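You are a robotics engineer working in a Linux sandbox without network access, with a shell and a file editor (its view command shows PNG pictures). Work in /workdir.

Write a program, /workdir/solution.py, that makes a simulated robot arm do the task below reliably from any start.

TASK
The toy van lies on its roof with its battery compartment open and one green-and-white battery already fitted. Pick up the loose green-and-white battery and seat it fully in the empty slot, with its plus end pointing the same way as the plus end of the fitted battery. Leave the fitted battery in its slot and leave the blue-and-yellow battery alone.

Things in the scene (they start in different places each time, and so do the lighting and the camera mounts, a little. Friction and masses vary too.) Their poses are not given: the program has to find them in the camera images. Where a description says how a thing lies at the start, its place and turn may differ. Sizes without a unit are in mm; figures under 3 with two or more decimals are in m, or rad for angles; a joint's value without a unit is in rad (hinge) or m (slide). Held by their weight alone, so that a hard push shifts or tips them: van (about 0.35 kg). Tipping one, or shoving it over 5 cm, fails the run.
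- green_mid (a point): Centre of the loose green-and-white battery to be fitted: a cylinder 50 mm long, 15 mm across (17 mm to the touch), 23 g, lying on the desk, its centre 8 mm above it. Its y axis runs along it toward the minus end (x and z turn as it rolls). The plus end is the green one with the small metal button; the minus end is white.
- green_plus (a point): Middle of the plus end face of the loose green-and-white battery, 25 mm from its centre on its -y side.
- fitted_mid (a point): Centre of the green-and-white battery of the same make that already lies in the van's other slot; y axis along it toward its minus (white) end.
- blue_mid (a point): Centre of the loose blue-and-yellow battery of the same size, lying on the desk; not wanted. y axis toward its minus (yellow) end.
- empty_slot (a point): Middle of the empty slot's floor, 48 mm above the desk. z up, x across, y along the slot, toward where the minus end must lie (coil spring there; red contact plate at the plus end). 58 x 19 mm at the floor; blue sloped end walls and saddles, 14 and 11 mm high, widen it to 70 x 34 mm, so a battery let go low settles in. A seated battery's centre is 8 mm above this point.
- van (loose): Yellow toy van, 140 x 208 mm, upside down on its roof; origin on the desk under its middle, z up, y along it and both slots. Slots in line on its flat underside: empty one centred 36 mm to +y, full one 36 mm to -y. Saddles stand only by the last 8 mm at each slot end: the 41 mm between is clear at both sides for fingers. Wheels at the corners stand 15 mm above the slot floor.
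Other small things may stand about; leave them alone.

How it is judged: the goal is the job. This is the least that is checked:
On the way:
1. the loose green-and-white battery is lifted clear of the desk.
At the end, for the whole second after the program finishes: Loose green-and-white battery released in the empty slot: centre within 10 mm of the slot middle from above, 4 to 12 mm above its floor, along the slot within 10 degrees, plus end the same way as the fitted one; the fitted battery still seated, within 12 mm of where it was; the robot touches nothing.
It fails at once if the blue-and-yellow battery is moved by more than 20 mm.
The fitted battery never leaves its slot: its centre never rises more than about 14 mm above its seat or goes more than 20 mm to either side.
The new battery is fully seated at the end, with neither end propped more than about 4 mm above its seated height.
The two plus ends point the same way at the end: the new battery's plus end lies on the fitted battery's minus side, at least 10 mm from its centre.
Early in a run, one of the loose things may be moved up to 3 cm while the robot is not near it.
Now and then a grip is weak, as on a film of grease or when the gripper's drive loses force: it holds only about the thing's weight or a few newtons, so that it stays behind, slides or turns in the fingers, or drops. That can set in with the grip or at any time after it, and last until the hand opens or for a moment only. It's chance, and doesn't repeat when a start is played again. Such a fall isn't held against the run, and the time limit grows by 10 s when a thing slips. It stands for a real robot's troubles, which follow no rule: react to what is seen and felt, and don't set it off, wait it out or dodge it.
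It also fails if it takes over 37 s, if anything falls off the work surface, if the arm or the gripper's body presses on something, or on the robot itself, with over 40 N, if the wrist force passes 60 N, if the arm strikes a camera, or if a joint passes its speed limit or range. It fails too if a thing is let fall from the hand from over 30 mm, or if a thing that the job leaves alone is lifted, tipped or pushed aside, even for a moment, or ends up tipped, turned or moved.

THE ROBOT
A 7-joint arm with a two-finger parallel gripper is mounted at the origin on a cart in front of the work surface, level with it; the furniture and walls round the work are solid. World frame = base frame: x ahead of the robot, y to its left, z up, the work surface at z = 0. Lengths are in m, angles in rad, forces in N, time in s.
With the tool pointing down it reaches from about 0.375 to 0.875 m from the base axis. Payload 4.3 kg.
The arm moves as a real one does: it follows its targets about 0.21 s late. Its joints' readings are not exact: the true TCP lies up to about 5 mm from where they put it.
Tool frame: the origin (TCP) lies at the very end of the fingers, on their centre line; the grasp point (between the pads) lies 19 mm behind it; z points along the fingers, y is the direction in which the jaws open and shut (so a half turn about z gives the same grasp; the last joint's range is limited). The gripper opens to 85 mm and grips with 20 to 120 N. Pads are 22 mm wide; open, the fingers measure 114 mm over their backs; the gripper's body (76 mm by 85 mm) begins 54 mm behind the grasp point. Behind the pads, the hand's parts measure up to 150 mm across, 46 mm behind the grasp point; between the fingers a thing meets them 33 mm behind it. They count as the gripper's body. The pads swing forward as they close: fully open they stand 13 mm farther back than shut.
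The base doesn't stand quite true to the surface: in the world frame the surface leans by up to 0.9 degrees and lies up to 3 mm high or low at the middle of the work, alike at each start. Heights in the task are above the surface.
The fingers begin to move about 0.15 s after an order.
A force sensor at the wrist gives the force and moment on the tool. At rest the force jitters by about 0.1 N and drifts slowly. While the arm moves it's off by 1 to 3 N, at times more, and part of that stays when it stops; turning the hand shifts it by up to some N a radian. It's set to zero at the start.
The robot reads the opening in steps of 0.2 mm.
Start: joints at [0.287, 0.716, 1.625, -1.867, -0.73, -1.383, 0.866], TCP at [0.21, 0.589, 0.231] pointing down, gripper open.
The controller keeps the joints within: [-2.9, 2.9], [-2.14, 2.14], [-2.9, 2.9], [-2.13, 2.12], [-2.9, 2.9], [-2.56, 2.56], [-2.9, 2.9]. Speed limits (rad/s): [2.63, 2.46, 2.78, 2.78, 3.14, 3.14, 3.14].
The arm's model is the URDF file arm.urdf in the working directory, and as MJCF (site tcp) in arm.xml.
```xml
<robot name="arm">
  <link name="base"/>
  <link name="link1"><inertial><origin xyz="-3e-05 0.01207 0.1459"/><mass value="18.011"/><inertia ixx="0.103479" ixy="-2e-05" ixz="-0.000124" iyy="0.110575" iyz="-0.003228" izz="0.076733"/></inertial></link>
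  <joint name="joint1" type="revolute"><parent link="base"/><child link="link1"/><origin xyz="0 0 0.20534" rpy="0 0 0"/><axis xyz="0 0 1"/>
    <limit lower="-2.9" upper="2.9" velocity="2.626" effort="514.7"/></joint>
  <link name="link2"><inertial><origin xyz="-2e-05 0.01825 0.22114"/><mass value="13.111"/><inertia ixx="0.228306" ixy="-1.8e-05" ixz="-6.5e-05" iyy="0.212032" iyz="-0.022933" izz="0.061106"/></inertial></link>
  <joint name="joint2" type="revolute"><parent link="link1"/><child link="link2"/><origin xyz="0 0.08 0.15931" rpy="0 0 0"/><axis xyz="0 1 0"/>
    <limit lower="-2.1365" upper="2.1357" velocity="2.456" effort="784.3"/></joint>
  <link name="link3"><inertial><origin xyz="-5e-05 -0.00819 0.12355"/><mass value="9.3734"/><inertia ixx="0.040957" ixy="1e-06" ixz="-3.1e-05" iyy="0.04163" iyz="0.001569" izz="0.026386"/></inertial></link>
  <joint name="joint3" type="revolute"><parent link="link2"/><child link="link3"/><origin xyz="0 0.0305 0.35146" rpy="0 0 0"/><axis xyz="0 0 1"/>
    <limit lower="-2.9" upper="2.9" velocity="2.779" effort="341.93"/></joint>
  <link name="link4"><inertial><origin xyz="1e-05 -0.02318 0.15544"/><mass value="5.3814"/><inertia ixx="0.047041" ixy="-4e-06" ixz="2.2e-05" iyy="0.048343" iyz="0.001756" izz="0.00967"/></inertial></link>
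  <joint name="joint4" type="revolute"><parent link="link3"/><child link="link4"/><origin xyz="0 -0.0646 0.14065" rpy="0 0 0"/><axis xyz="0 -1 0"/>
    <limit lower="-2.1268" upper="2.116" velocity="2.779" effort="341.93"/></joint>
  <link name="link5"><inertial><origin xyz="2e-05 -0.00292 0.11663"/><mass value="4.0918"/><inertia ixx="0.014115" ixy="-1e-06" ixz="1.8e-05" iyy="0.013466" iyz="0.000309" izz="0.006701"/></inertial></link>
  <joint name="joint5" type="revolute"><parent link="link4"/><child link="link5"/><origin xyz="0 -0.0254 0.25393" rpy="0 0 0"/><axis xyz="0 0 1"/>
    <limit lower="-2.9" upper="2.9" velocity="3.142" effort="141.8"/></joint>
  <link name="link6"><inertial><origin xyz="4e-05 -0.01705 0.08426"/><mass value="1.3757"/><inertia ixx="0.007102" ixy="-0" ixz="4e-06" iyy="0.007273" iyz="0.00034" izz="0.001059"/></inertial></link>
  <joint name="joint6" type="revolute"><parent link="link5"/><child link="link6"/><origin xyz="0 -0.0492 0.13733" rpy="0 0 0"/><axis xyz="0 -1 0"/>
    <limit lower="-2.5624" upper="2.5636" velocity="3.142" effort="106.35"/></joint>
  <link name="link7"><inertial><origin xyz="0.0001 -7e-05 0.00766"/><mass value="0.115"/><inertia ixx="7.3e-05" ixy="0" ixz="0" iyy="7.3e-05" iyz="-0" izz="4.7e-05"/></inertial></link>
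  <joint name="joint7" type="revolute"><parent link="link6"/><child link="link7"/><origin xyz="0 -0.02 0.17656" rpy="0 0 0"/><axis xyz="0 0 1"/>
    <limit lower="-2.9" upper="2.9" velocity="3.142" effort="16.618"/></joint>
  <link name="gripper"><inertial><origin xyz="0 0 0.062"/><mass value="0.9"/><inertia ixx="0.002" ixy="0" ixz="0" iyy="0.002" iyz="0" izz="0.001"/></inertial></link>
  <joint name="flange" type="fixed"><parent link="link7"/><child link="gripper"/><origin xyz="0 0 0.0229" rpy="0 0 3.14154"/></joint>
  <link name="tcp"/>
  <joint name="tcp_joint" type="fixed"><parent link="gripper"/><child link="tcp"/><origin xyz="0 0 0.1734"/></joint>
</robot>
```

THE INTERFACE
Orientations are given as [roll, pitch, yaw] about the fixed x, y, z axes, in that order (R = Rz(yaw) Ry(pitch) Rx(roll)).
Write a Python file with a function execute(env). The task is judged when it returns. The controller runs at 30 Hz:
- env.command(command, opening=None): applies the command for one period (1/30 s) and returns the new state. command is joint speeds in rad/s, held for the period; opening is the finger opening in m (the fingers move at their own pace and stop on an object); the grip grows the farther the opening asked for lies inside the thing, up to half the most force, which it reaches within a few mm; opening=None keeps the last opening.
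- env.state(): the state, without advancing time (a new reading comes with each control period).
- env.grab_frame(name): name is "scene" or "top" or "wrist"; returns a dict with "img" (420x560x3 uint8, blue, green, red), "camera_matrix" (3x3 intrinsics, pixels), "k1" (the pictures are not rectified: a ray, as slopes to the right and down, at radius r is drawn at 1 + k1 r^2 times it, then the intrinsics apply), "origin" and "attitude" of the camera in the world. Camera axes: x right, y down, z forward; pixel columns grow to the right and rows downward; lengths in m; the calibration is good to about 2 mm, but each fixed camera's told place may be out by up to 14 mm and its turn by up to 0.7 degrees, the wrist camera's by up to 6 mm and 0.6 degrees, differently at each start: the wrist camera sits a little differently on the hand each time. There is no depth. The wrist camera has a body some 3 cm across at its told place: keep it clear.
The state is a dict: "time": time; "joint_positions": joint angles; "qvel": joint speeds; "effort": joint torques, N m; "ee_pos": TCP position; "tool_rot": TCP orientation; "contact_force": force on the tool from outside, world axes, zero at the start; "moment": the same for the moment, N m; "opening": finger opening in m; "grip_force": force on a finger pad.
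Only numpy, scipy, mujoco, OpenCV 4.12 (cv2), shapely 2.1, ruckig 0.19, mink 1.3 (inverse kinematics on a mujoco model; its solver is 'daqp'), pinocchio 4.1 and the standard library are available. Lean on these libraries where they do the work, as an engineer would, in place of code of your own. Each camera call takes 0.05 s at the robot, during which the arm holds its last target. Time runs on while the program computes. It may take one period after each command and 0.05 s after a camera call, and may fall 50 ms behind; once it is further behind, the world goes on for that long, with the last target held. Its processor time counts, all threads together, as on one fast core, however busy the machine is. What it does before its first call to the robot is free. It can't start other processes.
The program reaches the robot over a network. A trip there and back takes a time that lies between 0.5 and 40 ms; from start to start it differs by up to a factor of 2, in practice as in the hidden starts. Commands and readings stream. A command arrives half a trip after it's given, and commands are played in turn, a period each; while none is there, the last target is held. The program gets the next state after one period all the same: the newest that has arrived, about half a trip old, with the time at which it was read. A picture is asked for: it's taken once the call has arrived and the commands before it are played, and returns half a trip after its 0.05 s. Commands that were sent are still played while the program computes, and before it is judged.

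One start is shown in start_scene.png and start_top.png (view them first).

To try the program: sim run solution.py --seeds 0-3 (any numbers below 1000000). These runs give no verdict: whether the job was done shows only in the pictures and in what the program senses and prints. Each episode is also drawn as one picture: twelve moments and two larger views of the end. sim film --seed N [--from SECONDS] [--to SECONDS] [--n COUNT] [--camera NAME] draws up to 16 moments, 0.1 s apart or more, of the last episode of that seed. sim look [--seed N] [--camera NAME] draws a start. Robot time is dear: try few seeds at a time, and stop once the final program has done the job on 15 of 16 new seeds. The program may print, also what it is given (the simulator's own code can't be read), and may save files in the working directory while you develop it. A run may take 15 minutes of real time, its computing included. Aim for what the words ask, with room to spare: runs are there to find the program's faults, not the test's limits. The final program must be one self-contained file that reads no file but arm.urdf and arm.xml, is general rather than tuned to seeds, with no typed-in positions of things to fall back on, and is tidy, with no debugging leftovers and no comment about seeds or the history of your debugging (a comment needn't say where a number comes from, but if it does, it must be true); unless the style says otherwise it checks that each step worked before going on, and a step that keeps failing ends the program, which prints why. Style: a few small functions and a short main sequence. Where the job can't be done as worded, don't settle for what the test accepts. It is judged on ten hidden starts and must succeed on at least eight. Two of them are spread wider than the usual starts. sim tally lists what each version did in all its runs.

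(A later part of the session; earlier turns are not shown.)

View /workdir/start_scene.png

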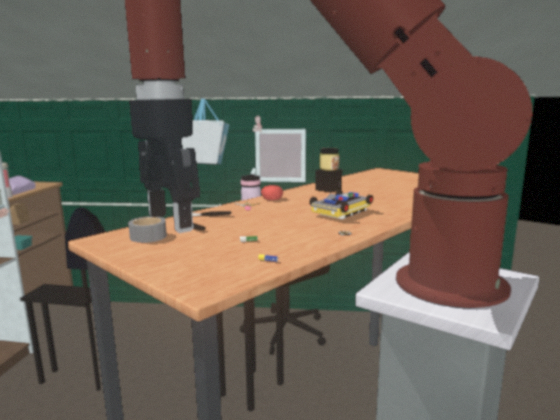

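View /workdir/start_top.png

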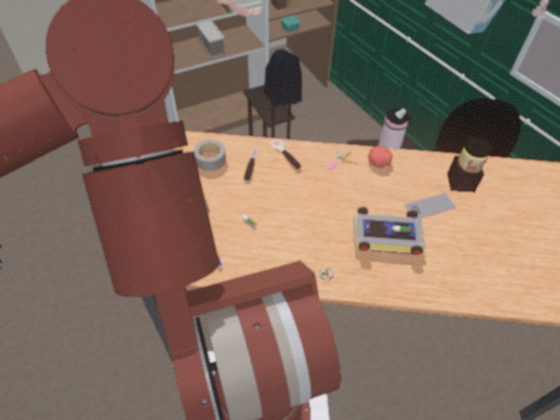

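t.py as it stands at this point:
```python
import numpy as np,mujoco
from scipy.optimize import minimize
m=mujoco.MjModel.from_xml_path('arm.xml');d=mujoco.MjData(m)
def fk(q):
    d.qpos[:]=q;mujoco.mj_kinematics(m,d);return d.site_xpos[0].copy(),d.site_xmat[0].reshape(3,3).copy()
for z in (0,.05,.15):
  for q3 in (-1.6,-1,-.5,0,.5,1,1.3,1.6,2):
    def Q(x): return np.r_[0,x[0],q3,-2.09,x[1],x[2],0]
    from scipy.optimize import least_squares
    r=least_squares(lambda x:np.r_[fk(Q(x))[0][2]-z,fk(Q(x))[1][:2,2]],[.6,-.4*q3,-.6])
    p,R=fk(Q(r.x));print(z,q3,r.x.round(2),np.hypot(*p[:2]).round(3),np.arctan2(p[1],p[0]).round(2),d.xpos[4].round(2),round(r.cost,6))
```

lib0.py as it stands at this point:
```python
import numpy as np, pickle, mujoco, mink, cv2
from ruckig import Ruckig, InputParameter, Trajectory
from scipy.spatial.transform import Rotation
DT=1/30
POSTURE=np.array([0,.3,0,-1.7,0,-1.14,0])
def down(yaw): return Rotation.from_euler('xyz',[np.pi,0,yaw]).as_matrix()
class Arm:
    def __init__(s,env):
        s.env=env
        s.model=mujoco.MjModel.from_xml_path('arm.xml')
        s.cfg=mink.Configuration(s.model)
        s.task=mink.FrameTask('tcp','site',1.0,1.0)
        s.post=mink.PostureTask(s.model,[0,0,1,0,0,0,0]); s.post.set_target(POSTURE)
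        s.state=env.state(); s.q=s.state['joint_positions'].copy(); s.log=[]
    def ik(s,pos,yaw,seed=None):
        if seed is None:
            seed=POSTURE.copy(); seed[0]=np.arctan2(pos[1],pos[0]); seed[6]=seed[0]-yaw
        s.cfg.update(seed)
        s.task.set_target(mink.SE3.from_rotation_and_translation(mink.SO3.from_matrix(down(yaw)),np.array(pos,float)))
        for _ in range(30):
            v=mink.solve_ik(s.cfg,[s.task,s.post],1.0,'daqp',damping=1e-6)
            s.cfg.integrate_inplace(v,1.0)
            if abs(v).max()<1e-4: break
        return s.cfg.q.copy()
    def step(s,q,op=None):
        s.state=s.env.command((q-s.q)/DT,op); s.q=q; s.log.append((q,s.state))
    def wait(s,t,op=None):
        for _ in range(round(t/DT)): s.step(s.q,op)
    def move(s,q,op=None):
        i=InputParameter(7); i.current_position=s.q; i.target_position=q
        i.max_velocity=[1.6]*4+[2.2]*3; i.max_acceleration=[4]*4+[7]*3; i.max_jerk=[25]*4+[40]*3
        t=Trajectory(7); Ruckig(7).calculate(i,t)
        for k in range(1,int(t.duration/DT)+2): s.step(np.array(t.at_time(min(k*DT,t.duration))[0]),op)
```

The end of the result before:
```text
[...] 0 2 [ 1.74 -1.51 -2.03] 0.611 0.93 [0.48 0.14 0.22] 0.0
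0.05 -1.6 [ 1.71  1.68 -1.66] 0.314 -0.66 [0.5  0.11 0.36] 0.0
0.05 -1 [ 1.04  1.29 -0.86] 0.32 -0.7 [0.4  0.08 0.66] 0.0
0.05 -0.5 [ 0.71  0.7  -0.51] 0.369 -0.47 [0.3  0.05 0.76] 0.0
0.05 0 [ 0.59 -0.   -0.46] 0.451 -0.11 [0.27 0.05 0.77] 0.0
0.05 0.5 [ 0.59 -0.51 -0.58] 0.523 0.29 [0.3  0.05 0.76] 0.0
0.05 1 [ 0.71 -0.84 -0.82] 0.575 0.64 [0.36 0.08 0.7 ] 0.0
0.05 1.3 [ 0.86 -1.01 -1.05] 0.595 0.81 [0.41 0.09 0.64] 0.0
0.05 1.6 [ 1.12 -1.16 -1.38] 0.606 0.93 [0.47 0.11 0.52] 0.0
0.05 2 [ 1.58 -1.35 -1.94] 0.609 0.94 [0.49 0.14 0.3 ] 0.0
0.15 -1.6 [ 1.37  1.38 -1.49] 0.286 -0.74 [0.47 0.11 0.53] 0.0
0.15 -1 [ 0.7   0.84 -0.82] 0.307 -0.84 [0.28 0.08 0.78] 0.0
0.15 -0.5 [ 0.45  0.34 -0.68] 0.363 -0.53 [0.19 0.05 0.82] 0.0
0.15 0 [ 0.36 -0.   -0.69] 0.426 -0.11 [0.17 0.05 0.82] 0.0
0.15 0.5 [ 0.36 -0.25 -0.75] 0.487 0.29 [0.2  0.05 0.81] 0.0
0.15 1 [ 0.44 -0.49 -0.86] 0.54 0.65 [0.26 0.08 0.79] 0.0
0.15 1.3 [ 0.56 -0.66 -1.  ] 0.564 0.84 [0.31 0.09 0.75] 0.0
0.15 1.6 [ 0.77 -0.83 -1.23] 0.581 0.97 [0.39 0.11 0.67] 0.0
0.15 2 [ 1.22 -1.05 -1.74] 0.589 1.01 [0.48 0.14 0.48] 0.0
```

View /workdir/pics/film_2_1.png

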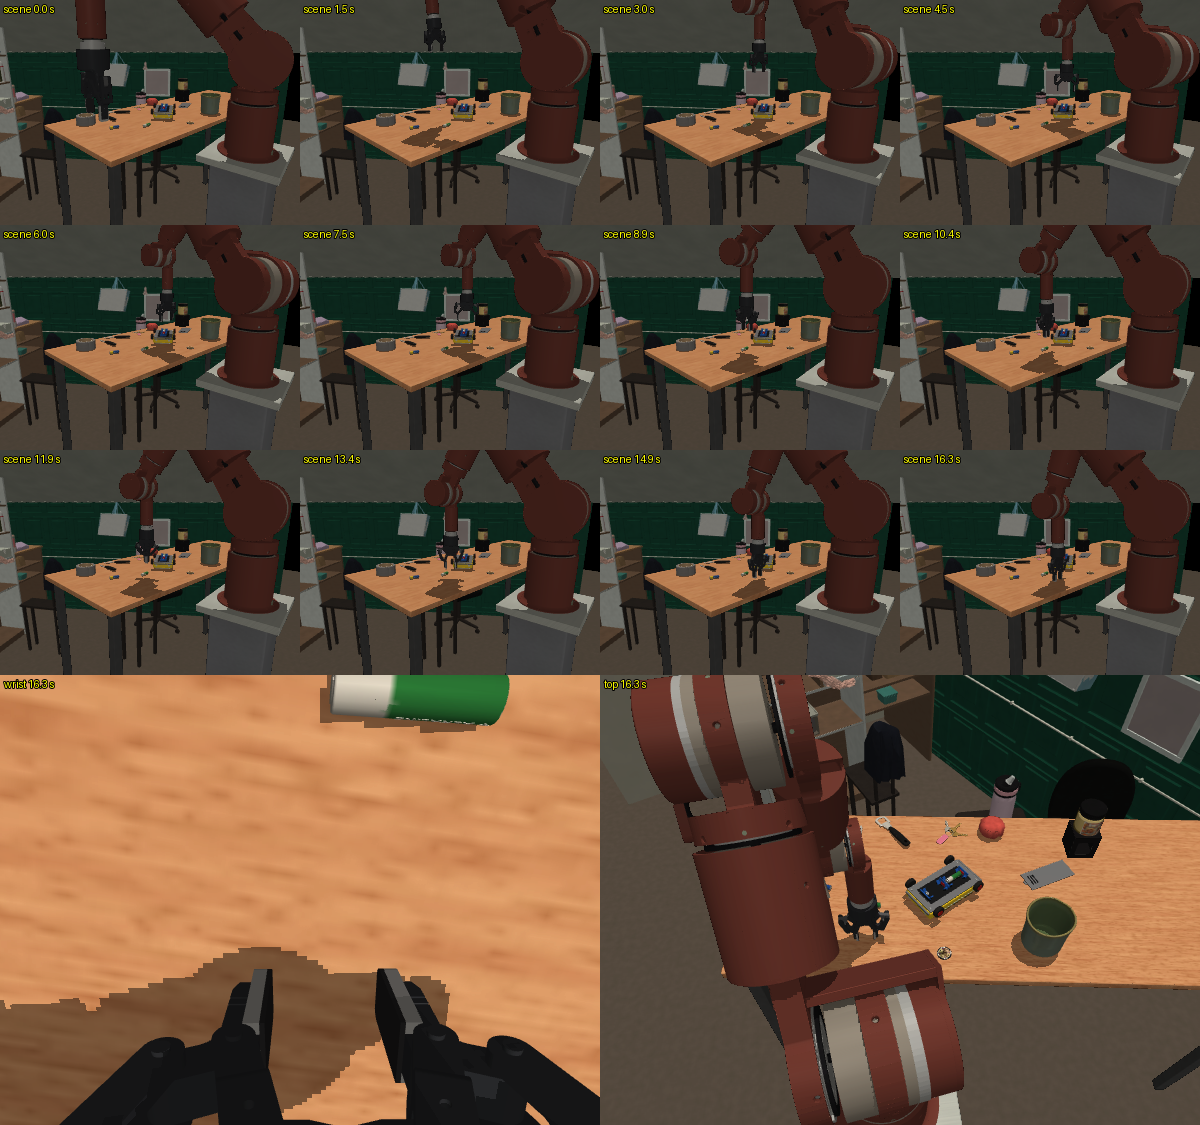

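```bash
cd /workdir; sed -i 's/^POSTURE=.*/POSTURE=np.array([0.35,.6,-.55,-1.7,0.45,-.85,0])/; s/seed\[0\]=np.arctan2(pos\[1\],pos\[0\]); seed\[6\]=seed\[0\]-yaw/az=np.arctan2(pos[1],pos[0]); seed[0]+=az; seed[6]=az-yaw-.4/' lib0.py
python3 - <<'E'
from lib0 import *
class E:
    def state(s): return {'joint_positions':np.zeros(7)}
a=Arm(E())
import time
for p in ([.6,-.05,.42],[.38,0,0],[.45,0,0],[.55,0,0],[.55,0,.2],[.7,0,0],[.8,0,0],[.75,0,.2],[.38,0,.2]):
    t=time.process_time();q=a.ik(p,0);print(p,q.round(2),np.linalg.norm(a.cfg.data.site_xpos[0]-p).round(5),time.process_time()-t)
E
cat lib0.py > p1.py; cat >> p1.py <<'E'
def execute(env):
    a=Arm(env); V=[]
    def look(p,yaw,op=None):
        a.move(a.ik(p,yaw),op); a.wait(.5); V.append((a.state,env.grab_frame('wrist'))); print(a.state['time'],a.state['ee_pos']-p,a.state['contact_force'],a.state['opening'])
    look([.6,-.05,.42],0)
    look([.536,-.204,.2],0)
    look([.536,-.204,.12],-1.0)
    look([.536,-.204,.12],2.1)
    look([.507,.017,.12],1.57,0.04)
    look([.507,.017,.08],0,0.017)
    look([.507,.017,.05],-1.57,0.0)
    look([.507,.017,.03],-1.57,0.04)
    a.move(a.ik([.507,.017,.06],-1.57))
    look([.42,.017,.06],0,0.04)
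    a.move(a.ik([.42,.017,.008],0));a.wait(.5)
    pickle.dump((V,a.log),open('d/p1.pkl','wb'))
    p=np.array([.42,.017,.008]); f0=a.state['contact_force'][2]
    for k in range(200):
        p[2]-=.005*DT; a.step(a.ik(p,0,a.q))
        if a.state['contact_force'][2]-f0>3: break
    print(p,a.state['time'])
    p[2]+=.003;a.step(a.ik(p,0,a.q))
    a.wait(.5); 
    for q,s in a.log[-25:]: print(round(s['time'],3),s['ee_pos'].round(4),s['contact_force'].round(1))
    V.append((a.state,env.grab_frame('wrist')))
    pickle.dump((V,a.log),open('d/p1.pkl','wb'))
E
sim run p1.py --seeds 1; python3 -c "
import cv2,numpy as np,pickle
V,L=pickle.load(open('d/p1.pkl','rb'))
I=[f['img'] for s,f in V]
cv2.imwrite('m.png',np.vstack([np.hstack(I[i:i+3]) for i in (0,3,6)]))"
```

View /workdir/m.png

```text
[0.6, -0.05, 0.42] [ 0.26  0.62 -0.55 -1.02  0.31 -1.57 -0.2 ] 0.0 0.0019782210000000022
[0.38, 0, 0] [ 0.46  0.88 -0.55 -2.03  0.97 -0.51 -0.81] 0.0 0.001026279999999935
[0.45, 0, 0] [ 0.45  0.93 -0.55 -1.86  0.84 -0.6  -0.65] 0.0 0.0008873609999999754
[0.55, 0, 0] [ 0.4   1.02 -0.55 -1.6   0.72 -0.74 -0.49] 0.0 0.000700299999999987
[0.55, 0, 0.2] [ 0.42  0.69 -0.55 -1.53  0.4  -1.03 -0.23] 0.0 0.0006705399999999972
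[0.7, 0, 0] [ 0.3   1.19 -0.55 -1.13  0.62 -0.98 -0.3 ] 0.0 0.0008241210000000665
[0.8, 0, 0] [ 0.2   1.35 -0.55 -0.7   0.58 -1.19 -0.17] 0.0 0.0011403100000000332
[0.75, 0, 0.2] [ 0.24  1.05 -0.55 -0.82  0.48 -1.37 -0.16] 0.0 0.0007213109999999467
[0.38, 0, 0.2] [ 0.57  0.39 -0.55 -1.99  0.27 -0.83 -0.13] 0.0 0.000683370000000072
seed 1: ran (20.61 s)
  peaks (forces smoothed over 0.04 s; joint_speed as a share of its limit): {'wrist_N': 37.55, 'joint_speed': 0.7}
  printed:
    2.4333 [-0.00036071  0.00100419 -0.00138922] [-3.49567317  0.04328011 -0.029     ] 0.085463
    3.85 [0.00150123 0.00019652 0.00226251] [-3.11195094  0.55621416 -0.29913612] 0.085463
    5.3333 [ 0.00033034  0.00038572 -0.0001601 ] [-4.54395981  2.97421436  0.10947031] 0.085463
    7.7833 [ 0.0005008  -0.0001745   0.00058786] [1.44875773 2.14781269 0.2044438 ] 0.085463
    9.2667 [ 0.00098509 -0.00183811  0.00092514] [0.98644009 0.77595091 0.17162736] 0.039991
    11.0167 [4.36285442e-04 7.43233705e-05 5.90888981e-04] [-2.91665151  0.26887844  0.01387223] 0.017052
    12.7667 [ 3.54175969e-04 -1.18996534e-05  4.10452557e-04] [-4.30279883  4.22843133  0.64642891] 0.0
    13.7167 [-1.02073918e-03  1.88918626e-05 -7.87977286e-04] [-4.21247713  4.07563011 -0.16640547] 0.039991
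    15.975 [ 5.31860844e-04  3.64817808e-04 -1.53278803e-05] [-3.43282407  0.01793541 -0.01940789] 0.039991
    [ 4.20000000e-01  1.70000000e-02 -1.66666667e-04] 18.725
    18.458 [0.4205 0.0171 0.0024] [-3.4 -0.3  0.4]
    18.492 [0.4204 0.0171 0.0022] [-3.5  0.1  0.3]
    18.525 [0.4204 0.0171 0.0021] [-3.4  0.2  0.4]
    18.558 [0.4203 0.0171 0.0019] [-3.4 -0.2 -0. ]
    18.592 [0.4203 0.0171 0.0017] [-3.2  0.2 -0. ]
    18.625 [0.4202 0.0171 0.0016] [-3.2 -0.2 -0.1]
    18.658 [0.4202 0.0171 0.0014] [-3.  -0.1  0.1]
    18.692 [0.4202 0.0171 0.0012] [-2.8 -0.1  0. ]
    18.725 [0.4201 0.0171 0.0011] [-2.4  0.6  8.2]
    18.758 [0.4202 0.0171 0.001 ] [-6.7  0.5 27.9]
    18.792 [0.4202 0.0171 0.0009] [-12.    1.4  40.7]
    18.825 [0.4202 0.0171 0.0009] [-13.1   4.5  37.8]
    18.858 [0.4202 0.017  0.0009] [-13.1   6.3  35.7]
    18.892 [0.4202 0.017  0.0009] [-13.1   6.4  35.5]
    18.925 [0.4202 0.017  0.0009] [-13.    6.4  35.7]
    18.958 [0.4202 0.017  0.0009] [-12.9   6.1  35.4]
    18.992 [0.4202 0.017  0.0009] [-13.8   5.4  31.7]
    19.025 [0.4203 0.017  0.001 ] [-14.7   5.   25. ]
    19.058 [0.4203 0.017  0.001 ] [-12.7   6.7  16.7]
    19.092 [0.4203 0.0169 0.0011] [-7.9  5.2 10.1]
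    19.125 [0.4203 0.0169 0.0011] [-6.7  4.7  6.9]
    19.158 [0.4203 0.0169 0.0011] [-5.5  4.2  6. ]
    19.192 [0.4203 0.0169 0.0011] [-5.2  4.6  5.9]
    19.225 [0.4203 0.0169 0.0011] [-4.6  3.9  5.5]
    19.258 [0.4203 0.0168 0.0011] [-4.4  3.9  5.3]
seed 1 drawn, picture: /workdir/pics/film_3_1.png
1 run
```

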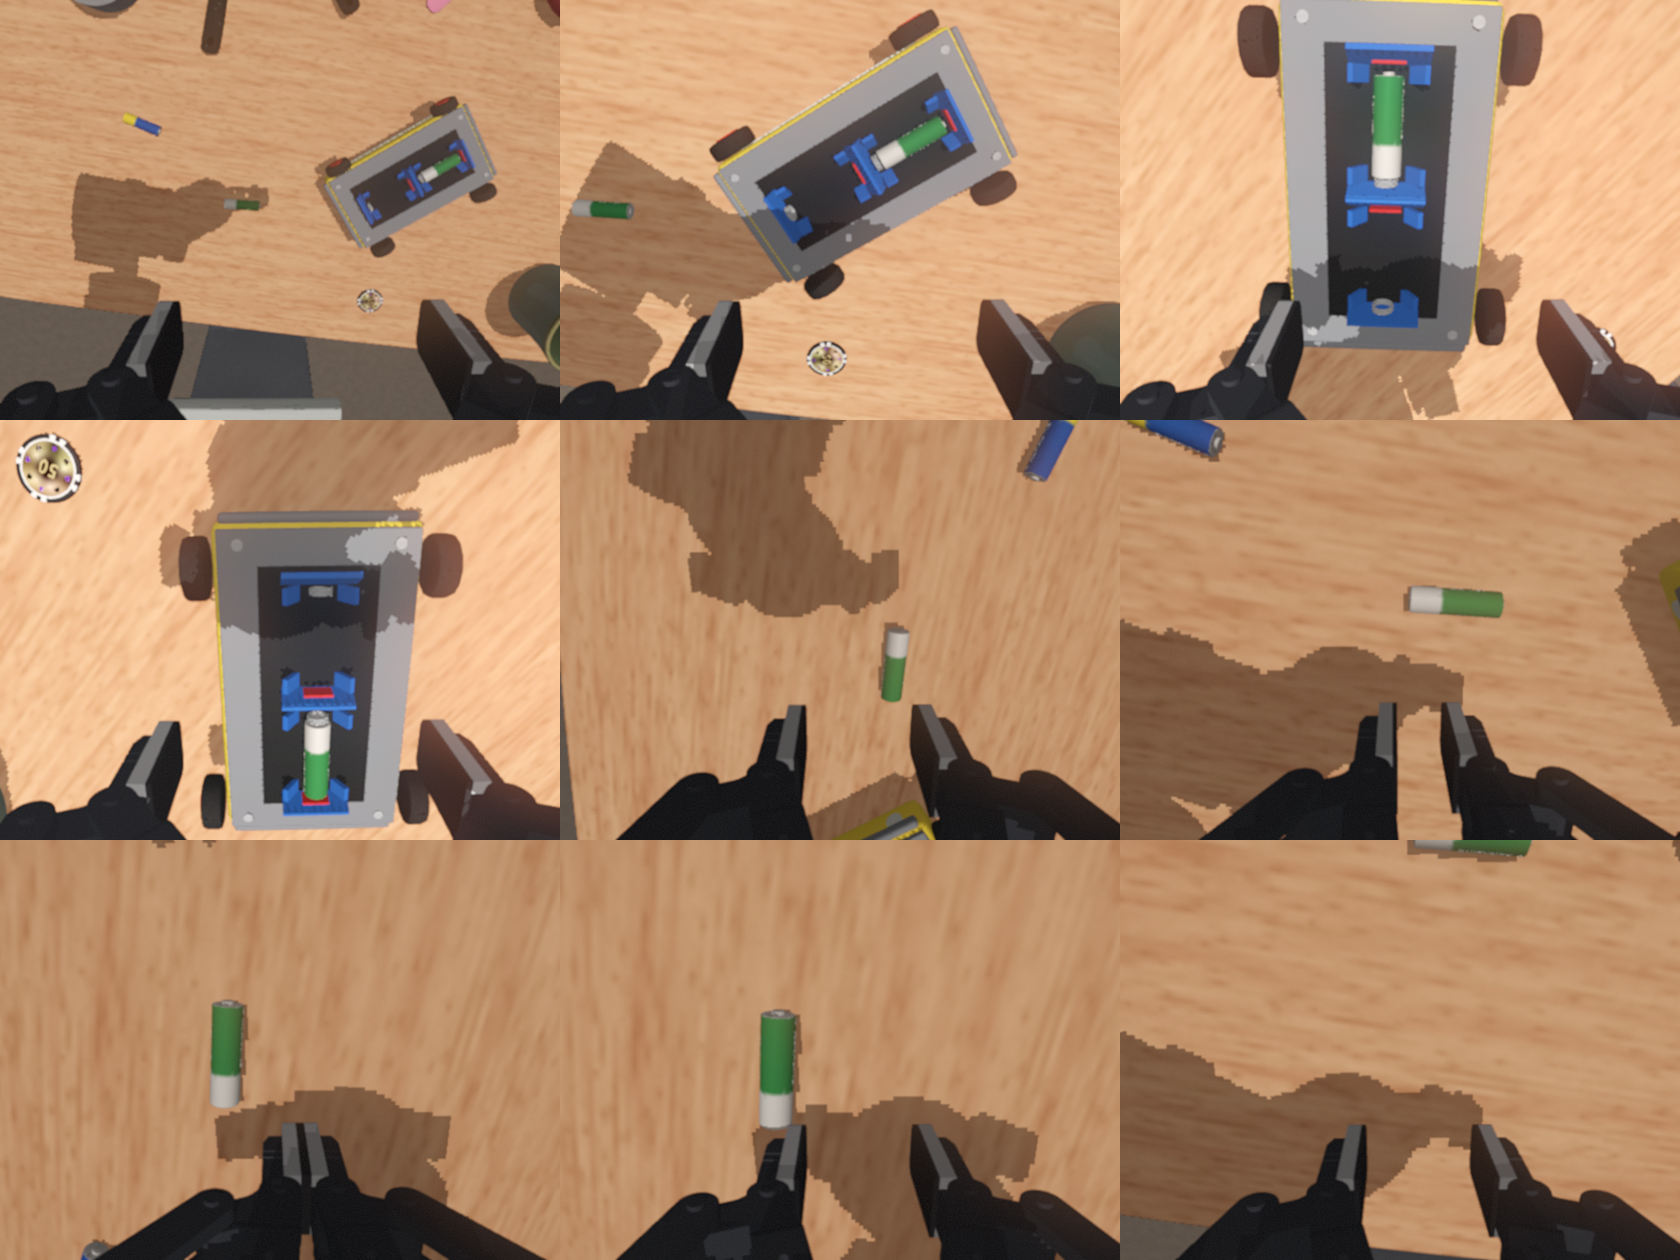

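```bash
cd /workdir; cat > t.py <<'E'
import pickle,numpy as np,cv2,mujoco
V,L=pickle.load(open('d/p1.pkl','rb'))
m=mujoco.MjModel.from_xml_path('arm.xml');d=mujoco.MjData(m)
def fk(q):
    d.qpos[:]=q;mujoco.mj_kinematics(m,d);return d.site_xpos[0].copy()
np.set_printoptions(suppress=True,linewidth=200,precision=2)
for q,s in L[50:115:2]+L[-110:-60:2]+L[-20:]:
    print(round(s['time'],2),(s['joint_positions']-q)*1e3,(s['ee_pos']-fk(q))*1e3,fk(q)[2]*1e3)
I=[cv2.resize(V[i][1]['img'][y:y+210,x:x+280],None,fx=3,fy=3,interpolation=cv2.INTER_CUBIC) for i,x,y in [(2,130,30),(3,180,130),(6,160,150),(7,160,160)]]
cv2.imwrite('m.png',np.vstack([np.hstack(I[:2]),np.hstack(I[2:])]))
E
python3 t.py
```

View /workdir/m.png

```text
1.7 [   4.85   12.18  205.61 -106.84 -127.61   23.04  129.57] [-19.09  51.19 -67.57] 396.6673879912884
1.77 [   4.63   11.92  153.39  -97.86 -121.81   22.95  123.01] [-19.61  27.48 -58.37] 410.3437811892461
1.83 [  4.52  11.64 101.64 -76.18 -99.91  22.88 100.38] [-15.22  10.86 -44.55] 417.65372058309225
1.9 [  4.46   9.92  58.06 -48.21 -66.15  19.57  67.52] [ -8.36   3.3  -28.86] 419.97134435730834
1.97 [  3.76   6.28  28.84 -24.76 -36.79  13.    40.03] [ -3.34   0.83 -15.3 ] 419.99999997899073
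2.03 [  3.15   3.17  13.62 -10.71 -19.1    7.79  22.5 ] [-0.61  0.5  -6.91] 419.99999997899073
2.1 [  2.59   1.15   8.52  -5.26 -10.89   4.53  12.27] [ 0.13  1.14 -3.4 ] 419.99999997899073
2.17 [ 2.05  0.36  8.13 -4.66 -6.97  2.74  6.59] [-0.13  2.2  -2.94] 419.99999997899073
2.23 [ 1.55  0.33  8.01 -4.66 -4.25  1.74  3.52] [-0.34  2.92 -3.08] 419.99999997899073
2.3 [ 1.12  0.33  6.82 -4.57 -2.35  1.12  1.88] [-0.57  2.83 -2.96] 419.99999997899073
2.37 [ 0.73  0.33  4.67 -3.64 -1.4   0.72  1.01] [-0.58  1.98 -2.29] 419.99999997899073
2.43 [ 0.42  0.32  2.59 -2.16 -1.02  0.48  0.55] [-0.36  1.   -1.39] 419.99999997899073
2.55 [ 1.34 -0.92  0.98  0.91 -2.55 -1.7   2.16] [-0.3   0.5   0.85] 418.70373285277594
2.62 [  9.86  -8.33   0.94   9.75 -10.66 -15.56  15.67] [-2.4   3.97  8.93] 410.6919797464306
2.68 [ 28.44 -19.06   0.95  32.95 -18.57 -51.81  45.92] [-6.1  16.09 24.19] 395.3243791308338
2.75 [  48.7   -29.33    0.94   73.33  -23.46 -103.51   79.37] [-6.73 32.67 45.27] 373.4404988108675
2.82 [  63.24  -36.27    0.94  122.19  -25.54 -143.4   103.55] [ 3.02 46.38 67.17] 345.82091082000164
2.88 [  71.22  -39.24    0.95  165.71  -26.59 -167.15  118.3 ] [19.32 54.32 84.25] 315.14144853382
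2.95 [  74.44  -39.52    0.96  194.72  -27.4  -181.18  126.66] [35.11 57.16 93.58] 284.4065181242655
3.02 [  75.1   -38.59    0.96  204.34  -27.89 -188.93  131.24] [45.25 57.01 94.45] 256.297415010312
3.08 [  74.8   -37.58    0.97  192.7   -28.1  -191.03  133.64] [46.49 56.03 87.59] 233.07291303997715
3.15 [  73.09  -36.9     0.98  161.73  -28.18 -179.57  130.87] [40.29 53.65 74.79] 215.93613280402695
3.22 [  64.1   -36.01    0.98  118.59  -28.22 -146.43  112.99] [30.52 45.09 58.81] 204.73752113458687
3.28 [  45.27  -30.01    0.97   74.54  -25.35 -100.22   80.34] [19.32 30.33 40.66] 200.28180944680187
3.35 [ 24.92 -19.98   0.96  40.53 -16.73 -59.55  48.73] [ 9.9  16.97 23.88] 200.0000000006543
3.42 [ 10.24 -11.4    0.97  20.79  -9.04 -33.96  27.46] [ 3.98  8.14 12.7 ] 200.0000000006543
3.48 [  2.35  -5.86   0.9   12.15  -4.37 -20.    14.92] [1.71 3.27 6.84] 200.0000000006543
3.55 [  0.01  -3.38   0.6    9.79  -2.45 -11.98   7.92] [2.21 1.01 4.76] 200.0000000006543
3.62 [ 0.01 -2.99  0.41  9.21 -1.62 -7.1   4.14] [3.42 0.2  4.37] 200.0000000006543
3.68 [ 0.02 -2.99  0.39  7.95 -0.99 -4.32  2.13] [ 3.65 -0.06  3.96] 200.0000000006543
3.75 [ 0.02 -2.99  0.38  5.73 -0.51 -2.81  1.07] [2.92 0.01 3.26] 200.0000000006543
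3.82 [ 0.01 -2.98  0.39  3.42 -0.29 -1.9   0.54] [1.91 0.15 2.54] 200.0000000006543
3.93 [ 0.12 -2.8   0.38  1.46 -0.43 -1.22 -0.1 ] [0.96 0.24 1.86] 199.85730975396908
15.57 [ -2.44   3.83   0.72   8.98  -7.83 -11.01  31.79] [1.25 0.07 0.02] 60.00000028675851
15.64 [-1.    1.36  0.72  5.23 -6.13 -7.93 17.37] [0.36 0.43 0.33] 60.00000028675851
15.71 [-0.4   0.42  0.73  4.13 -4.21 -5.13  9.5 ] [0.85 0.64 0.45] 60.00000028675851
15.78 [-0.31  0.35  0.72  3.88 -2.7  -3.23  5.21] [1.4  0.66 0.38] 60.00000028675851
15.84 [-0.3   0.35  0.72  3.4  -1.91 -2.27  2.89] [1.41 0.61 0.28] 60.00000028675851
15.91 [-0.31  0.36  0.73  2.52 -1.49 -1.69  1.65] [1.01 0.49 0.13] 60.00000028675851
15.97 [-0.3   0.35  0.73  1.58 -1.12 -1.21  0.96] [ 0.53  0.36 -0.02] 60.00000028675851
16.09 [ 0.83 -0.88  0.72 -0.12 -2.6  -2.63  2.39] [-0.89  0.73  0.26] 59.5780260721013
16.16 [  3.99  -9.53   0.72  -1.69 -16.17  -9.8   15.77] [-2.79  1.49  3.81] 56.01430384506181
16.23 [  7.17 -30.7    0.72  -3.21 -46.47 -16.28  43.14] [-1.85  0.64 12.73] 47.018065367100014
16.29 [ 10.38 -58.36   0.71  -4.7  -79.64 -20.01  69.95] [ 1.72  0.09 24.23] 34.73085514344063
16.36 [  13.28  -79.62    0.7    -6.2  -101.53  -21.66   87.69] [ 4.98  0.89 32.88] 22.29068328526043
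16.43 [  14.9   -84.34    0.71   -7.7  -104.98  -22.71   92.89] [ 4.99  2.46 34.63] 12.785831137633402
16.49 [ 15.4  -69.16   0.73  -9.21 -85.56 -23.14  78.3 ] [ 0.89  4.71 28.06] 8.634027402084133
16.56 [ 13.59 -43.89   0.76 -10.18 -54.5  -18.12  52.34] [-3.5   5.15 17.33] 8.00047565793438
16.62 [ 10.27 -21.45   0.78 -10.04 -28.95 -10.86  30.7 ] [-6.1   3.65  8.01] 7.999999998071855
16.69 [  7.33  -7.44   0.78  -8.74 -14.55  -5.7   17.06] [-6.85  1.97  2.36] 7.999999998071855
16.76 [ 4.92 -1.96  0.77 -6.12 -8.52 -3.08  9.18] [-5.43  0.99  0.33] 7.999999998071855
16.82 [ 3.18 -1.7   0.76 -3.29 -5.6  -1.79  4.84] [-2.87  0.89  0.37] 7.999999998071855
16.89 [ 2.07 -2.06  0.75 -1.32 -3.3  -0.98  2.51] [-0.92  1.02  0.6 ] 7.999999998071855
16.96 [ 1.39 -2.36  0.75 -0.51 -1.71 -0.52  1.28] [0.01 1.11 0.73] 7.999999998071855
17.02 [ 0.97 -2.4   0.76 -0.44 -0.99 -0.33  0.65] [0.19 1.05 0.73] 7.999999998071855
17.09 [ 0.69 -2.41  0.75 -0.45 -0.73 -0.22  0.32] [0.24 0.96 0.72] 7.999999998071855
17.16 [ 0.64 -3.2   0.76 -0.57 -1.75 -0.39  1.26] [0.28 0.89 1.05] 7.666666667041161
17.23 [ 0.61 -3.99  0.75 -0.68 -2.65 -0.56  2.11] [0.33 0.86 1.37] 7.333333333704589
18.62 [ 0.41 -2.99  0.01 -0.3  -3.66 -0.71  3.33] [0.25 0.12 1.23] 0.33333333363810835
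18.66 [ 0.41 -2.99  0.01 -0.37 -3.66 -0.71  3.33] [0.2  0.1  1.23] 0.1666666669697392
18.69 [ 0.41 -3.    0.01 -0.42 -3.66 -0.7   3.34] [0.16 0.1  1.23] 3.0142555118573e-10
18.73 [ 0.41 -3.02 -0.   -0.47 -3.67 -0.7   3.34] [0.14 0.09 1.23] -0.1666666663668881
18.76 [-0.91  4.42 -0.07  0.8   7.78  1.4  -7.26] [ 0.18  0.1  -1.87] 2.8333334134628685
18.79 [-0.97  4.64 -0.14  0.95  8.07  1.31 -7.73] [ 0.22  0.1  -1.93] 2.8333334134628685
18.82 [-0.96  4.69 -0.26  1.    8.1   1.25 -7.77] [ 0.24  0.05 -1.92] 2.8333334134628685
18.86 [-0.97  4.69 -0.32  0.99  8.11  1.23 -7.77] [ 0.23  0.02 -1.91] 2.8333334134628685
18.89 [-0.95  4.69 -0.33  0.99  8.11  1.23 -7.77] [ 0.23  0.02 -1.91] 2.8333334134628685
18.93 [-0.96  4.69 -0.33  1.    8.11  1.22 -7.5 ] [ 0.24  0.03 -1.9 ] 2.8333334134628685
18.96 [-0.95  4.69 -0.32  0.99  8.11  1.23 -6.46] [ 0.24  0.03 -1.91] 2.8333334134628685
18.99 [-0.96  4.64 -0.32  0.99  8.1   1.23 -5.9 ] [ 0.25  0.04 -1.89] 2.8333334134628685
19.02 [-0.96  4.54 -0.3   0.97  7.97  1.22 -5.49] [ 0.25  0.04 -1.86] 2.8333334134628685
19.06 [-0.95  4.45 -0.26  0.97  7.59  1.25 -5.  ] [ 0.26 -0.   -1.81] 2.8333334134628685
19.09 [-0.95  4.37 -0.25  1.01  7.25  1.32 -4.3 ] [ 0.3  -0.06 -1.77] 2.8333334134628685
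19.12 [-0.96  4.34 -0.25  1.02  7.06  1.36 -4.04] [ 0.32 -0.1  -1.75] 2.8333334134628685
19.16 [-0.97  4.32 -0.25  1.02  6.98  1.37 -3.89] [ 0.32 -0.12 -1.74] 2.8333334134628685
19.19 [-0.96  4.33 -0.25  1.03  6.92  1.37 -3.73] [ 0.32 -0.13 -1.74] 2.8333334134628685
19.23 [-0.97  4.33 -0.25  1.04  6.87  1.39 -3.62] [ 0.33 -0.14 -1.74] 2.8333334134628685
19.26 [-0.97  4.32 -0.25  1.04  6.82  1.39 -3.55] [ 0.33 -0.16 -1.74] 2.8333334134628685
```

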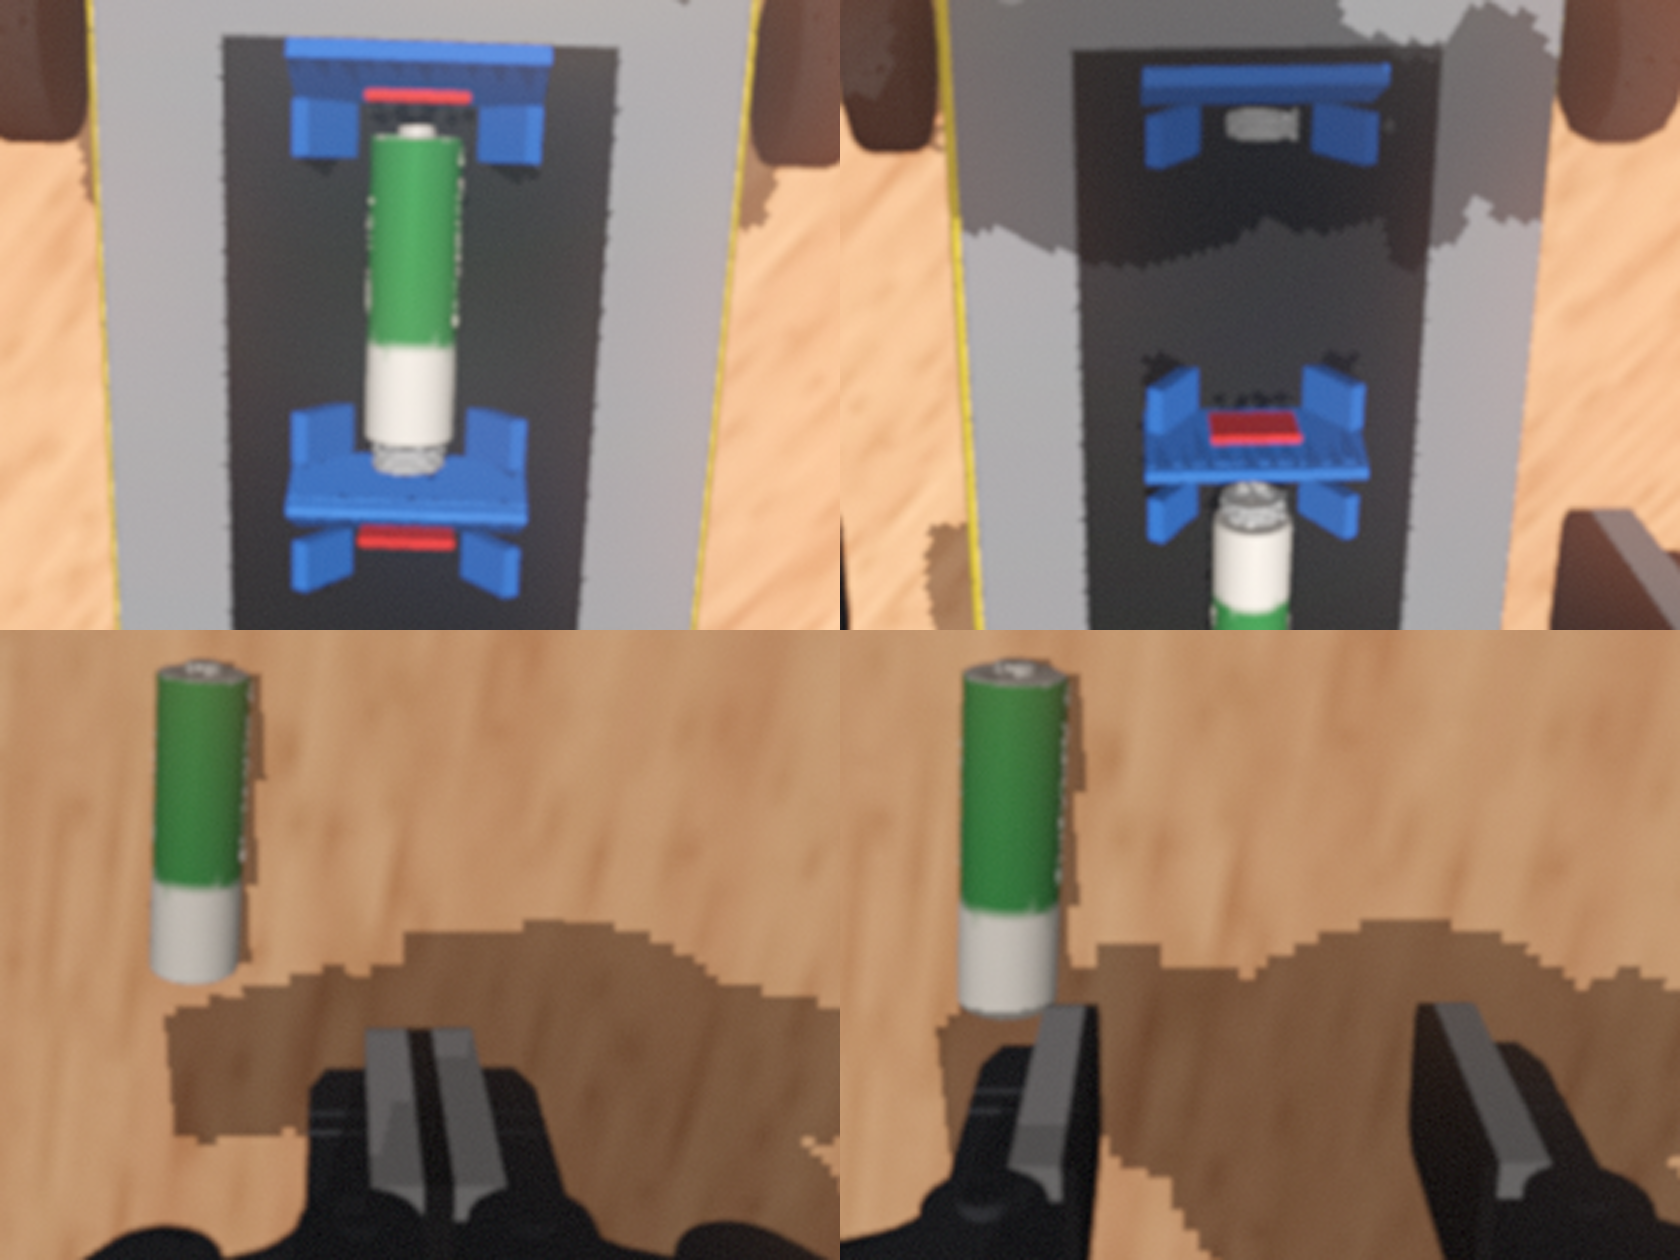

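```bash
cd /workdir; cat > t.py <<'E'
import pickle,numpy as np,cv2
from scipy.spatial.transform import Rotation as Rot
V,L=pickle.load(open('d/p1.pkl','rb'))
np.set_printoptions(suppress=True,linewidth=200,precision=2)
for s,w in V:
    T=Rot.from_euler('xyz',s['tool_rot']).as_matrix()
    print(1e3*T.T@(w['origin']-s['ee_pos']),Rot.from_matrix(T.T@Rot.from_euler('xyz',w['attitude']).as_matrix()).as_euler('xyz',degrees=True),s['opening'])
for i,pts in [(0,[(248,205),(230,205),(270,205),(300,100),(446,165),(430,173),(535,290),(170,310),(250,330)]),(2,[(268,110),(268,160),(268,62),(266,210),(240,70),(230,120),(180,120),(60,200),(430,310),(440,310),(395,40)]),(3,[(317,350),(317,315),(318,272),(318,276),(315,381)])]:
    im=V[i][1]['img']
    for x,y in pts: print(i,x,y,im[y,x],cv2.cvtColor(im,cv2.COLOR_BGR2HSV)[y,x])
M=np.max([V[i][1]['img'][...,2].astype(int)-V[i][1]['img'][...,0] for i in (0,1,2)],0)
cv2.imwrite('m.png',cv2.resize(np.clip(M*2,0,255).astype('u1')[260:400,120:500],None,fx=4,fy=4,interpolation=cv2.INTER_NEAREST))
E
python3 t.py
```

View /workdir/m.png

```text
[  79.94  -12.67 -142.07] [-18.25   0.09  89.98] 0.085463
[  79.94  -12.66 -142.07] [-18.25   0.09  89.98] 0.085463
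[  79.94  -12.66 -142.07] [-18.25   0.09  89.98] 0.085463
[  79.94  -12.67 -142.07] [-18.25   0.09  89.98] 0.085463
[  79.94  -12.67 -142.07] [-18.25   0.09  89.98] 0.039991
[  79.94  -12.67 -142.07] [-18.25   0.09  89.98] 0.017052
[  79.94  -12.67 -142.07] [-18.25   0.09  89.98] 0.0
[  79.94  -12.66 -142.07] [-18.25   0.09  89.98] 0.039991
[  79.94  -12.67 -142.07] [-18.25   0.09  89.98] 0.039991
[  79.93  -12.67 -142.07] [-18.25   0.09  89.98] 0.039991
0 248 205 [46 86 68] [ 44 119  86]
0 230 205 [123 131 138] [ 16  28 138]
0 270 205 [115 158 206] [ 14 113 206]
0 300 100 [114 155 204] [ 14 113 204]
0 446 165 [ 77 134  77] [ 60 108 134]
0 430 173 [189 197 204] [ 16  19 204]
0 535 290 [62 72 79] [18 55 79]
0 170 310 [27 26 29] [170  26  29]
0 250 330 [68 75 93] [ 8 69 93]
2 268 110 [102 171  87] [ 65 125 171]
2 268 160 [227 235 241] [ 17  15 241]
2 268 62 [ 89  90 236] [  0 159 236]
2 266 210 [ 70  69 226] [  0 177 226]
2 240 70 [181 111  68] [109 159 181]
2 230 120 [70 70 71] [ 0  4 71]
2 180 120 [175 175 180] [  0   7 180]
2 60 200 [152 197 245] [ 15  97 245]
2 430 310 [ 58  74 119] [  8 131 119]
2 440 310 [142 146 167] [  5  38 167]
2 395 40 [ 62  73 105] [  8 104 105]
3 317 350 [ 93 167  79] [ 65 134 167]
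3 317 315 [233 242 248] [ 18  15 248]
3 318 272 [ 49  42 139] [178 178 139]
3 318 276 [ 90  77 230] [177 170 230]
3 315 381 [ 32  41 154] [  2 202 154]
```

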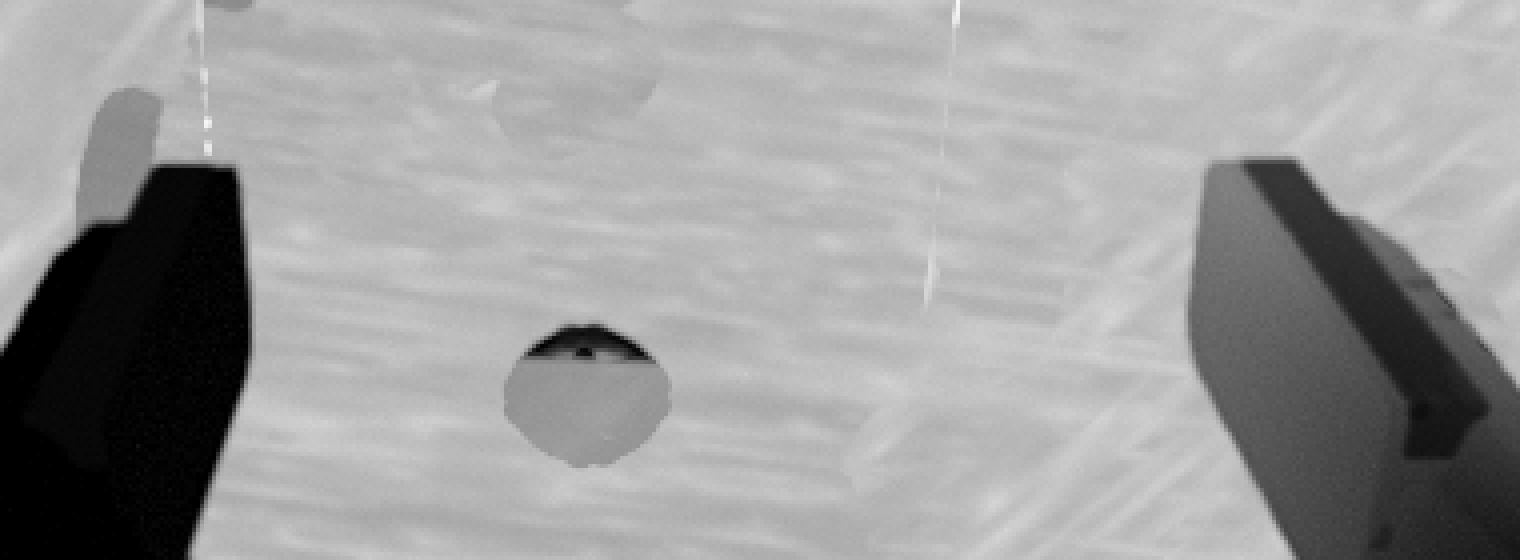

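```bash
cd /workdir; cat > t.py <<'E'
import pickle,numpy as np,cv2
from scipy.spatial.transform import Rotation as Rot
V,L=pickle.load(open('d/p1.pkl','rb'))
np.set_printoptions(suppress=True,linewidth=200,precision=2)
def rays(f,px):
    n=cv2.undistortPoints(np.array(px,float).reshape(-1,1,2),f['camera_matrix'],np.array([f['k1'],0,0,0])).reshape(-1,2)
    return np.c_[n,np.ones(len(n))]@Rot.from_euler('xyz',f['attitude']).as_matrix().T
def proj(f,p):
    c=(p-f['origin'])@Rot.from_euler('xyz',f['attitude']).as_matrix()
    n=c[:2]/c[2]; return (f['camera_matrix']@np.r_[n*(1+f['k1']*n@n),1])[:2]
def corner(img,guess,side):
    Z=4;H=45
    g=cv2.getRectSubPix(img,(2*H+1,2*H+1),tuple(guess))
    g=cv2.resize(g,None,fx=Z,fy=Z,interpolation=cv2.INTER_CUBIC); g=cv2.GaussianBlur(g,(0,0),2)
    gy,gx=np.gradient(g)
    inner=np.roll(cv2.blur(-side*gx,(1,12*Z+1)),-9*Z,0)
    top=np.roll(cv2.blur(-gy,(10*Z+1,1)),-side*7*Z,1)
    sc=np.maximum(inner,0)*np.maximum(top,0)
    v,u=np.unravel_index(sc.argmax(),sc.shape)
    return guess-H+(np.array([u,v])+.5)/Z-.5
for s,f in V:
    T=Rot.from_euler('xyz',s['tool_rot']).as_matrix(); w=s['opening']
    if w<.01: continue
    ret=.0567-np.sqrt(.057**2-(w/2-.006)**2)
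    sx=[];sy=[];C=[]
    for side in(-1,1):
        g=proj(f,s['ee_pos']+T@[.011,side*w/2,-ret]); c=corner(f['img'][...,2].astype('f4'),g,side);C+=[g,c]
        r=rays(f,[c+[7*side,0],c+[0,9]])@T; sx.append(r[0,0]/r[0,2]); sy.append(r[1,1]/r[1,2])
    h=w/(sy[1]-sy[0]); print(w,np.array(C).ravel(),1e3*np.array([.011-h*np.mean(sx),-h*np.mean(sy),-ret-h]),1e3*h*np.diff(sx))
E
python3 t.py
```

```text
0.085463 [187.65 286.21 180.28 301.08 429.64 285.73 419.76 299.35] [  84.89   -9.68 -140.76] [0.5]
0.085463 [187.64 286.21 180.26 301.33 429.62 285.72 419.75 299.35] [  84.94   -9.66 -140.75] [0.6]
0.085463 [187.64 286.21 169.77 282.34 429.63 285.73 419.5  299.6 ] [  78.83   -7.79 -136.36] [-6.74]
0.085463 [187.65 286.21 180.03 301.09 429.64 285.73 419.77 299.6 ] [  84.86   -9.62 -140.6 ] [0.4]
0.039991 [253.72 271.61 245.59 284.73 359.35 271.45 351.23 284.08] [  83.99   -9.59 -139.43] [0.2]
0.017052 [283.97 269.64 256.84 295.51 328.58 269.57 320.46 281.95] [ 63.96  -4.12 -97.44] [4.04]
0.039991 [253.71 271.61 246.09 284.24 359.35 271.45 350.97 283.83] [  84.37   -9.7  -140.45] [0.1]
0.039991 [253.73 271.62 246.1  284.49 359.35 271.46 350.98 283.83] [  84.42   -9.7  -140.45] [0.21]
0.039991 [253.72 271.6  245.84 284.48 359.35 271.44 350.97 284.07] [  84.28   -9.63 -140.09] [0.1]
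```

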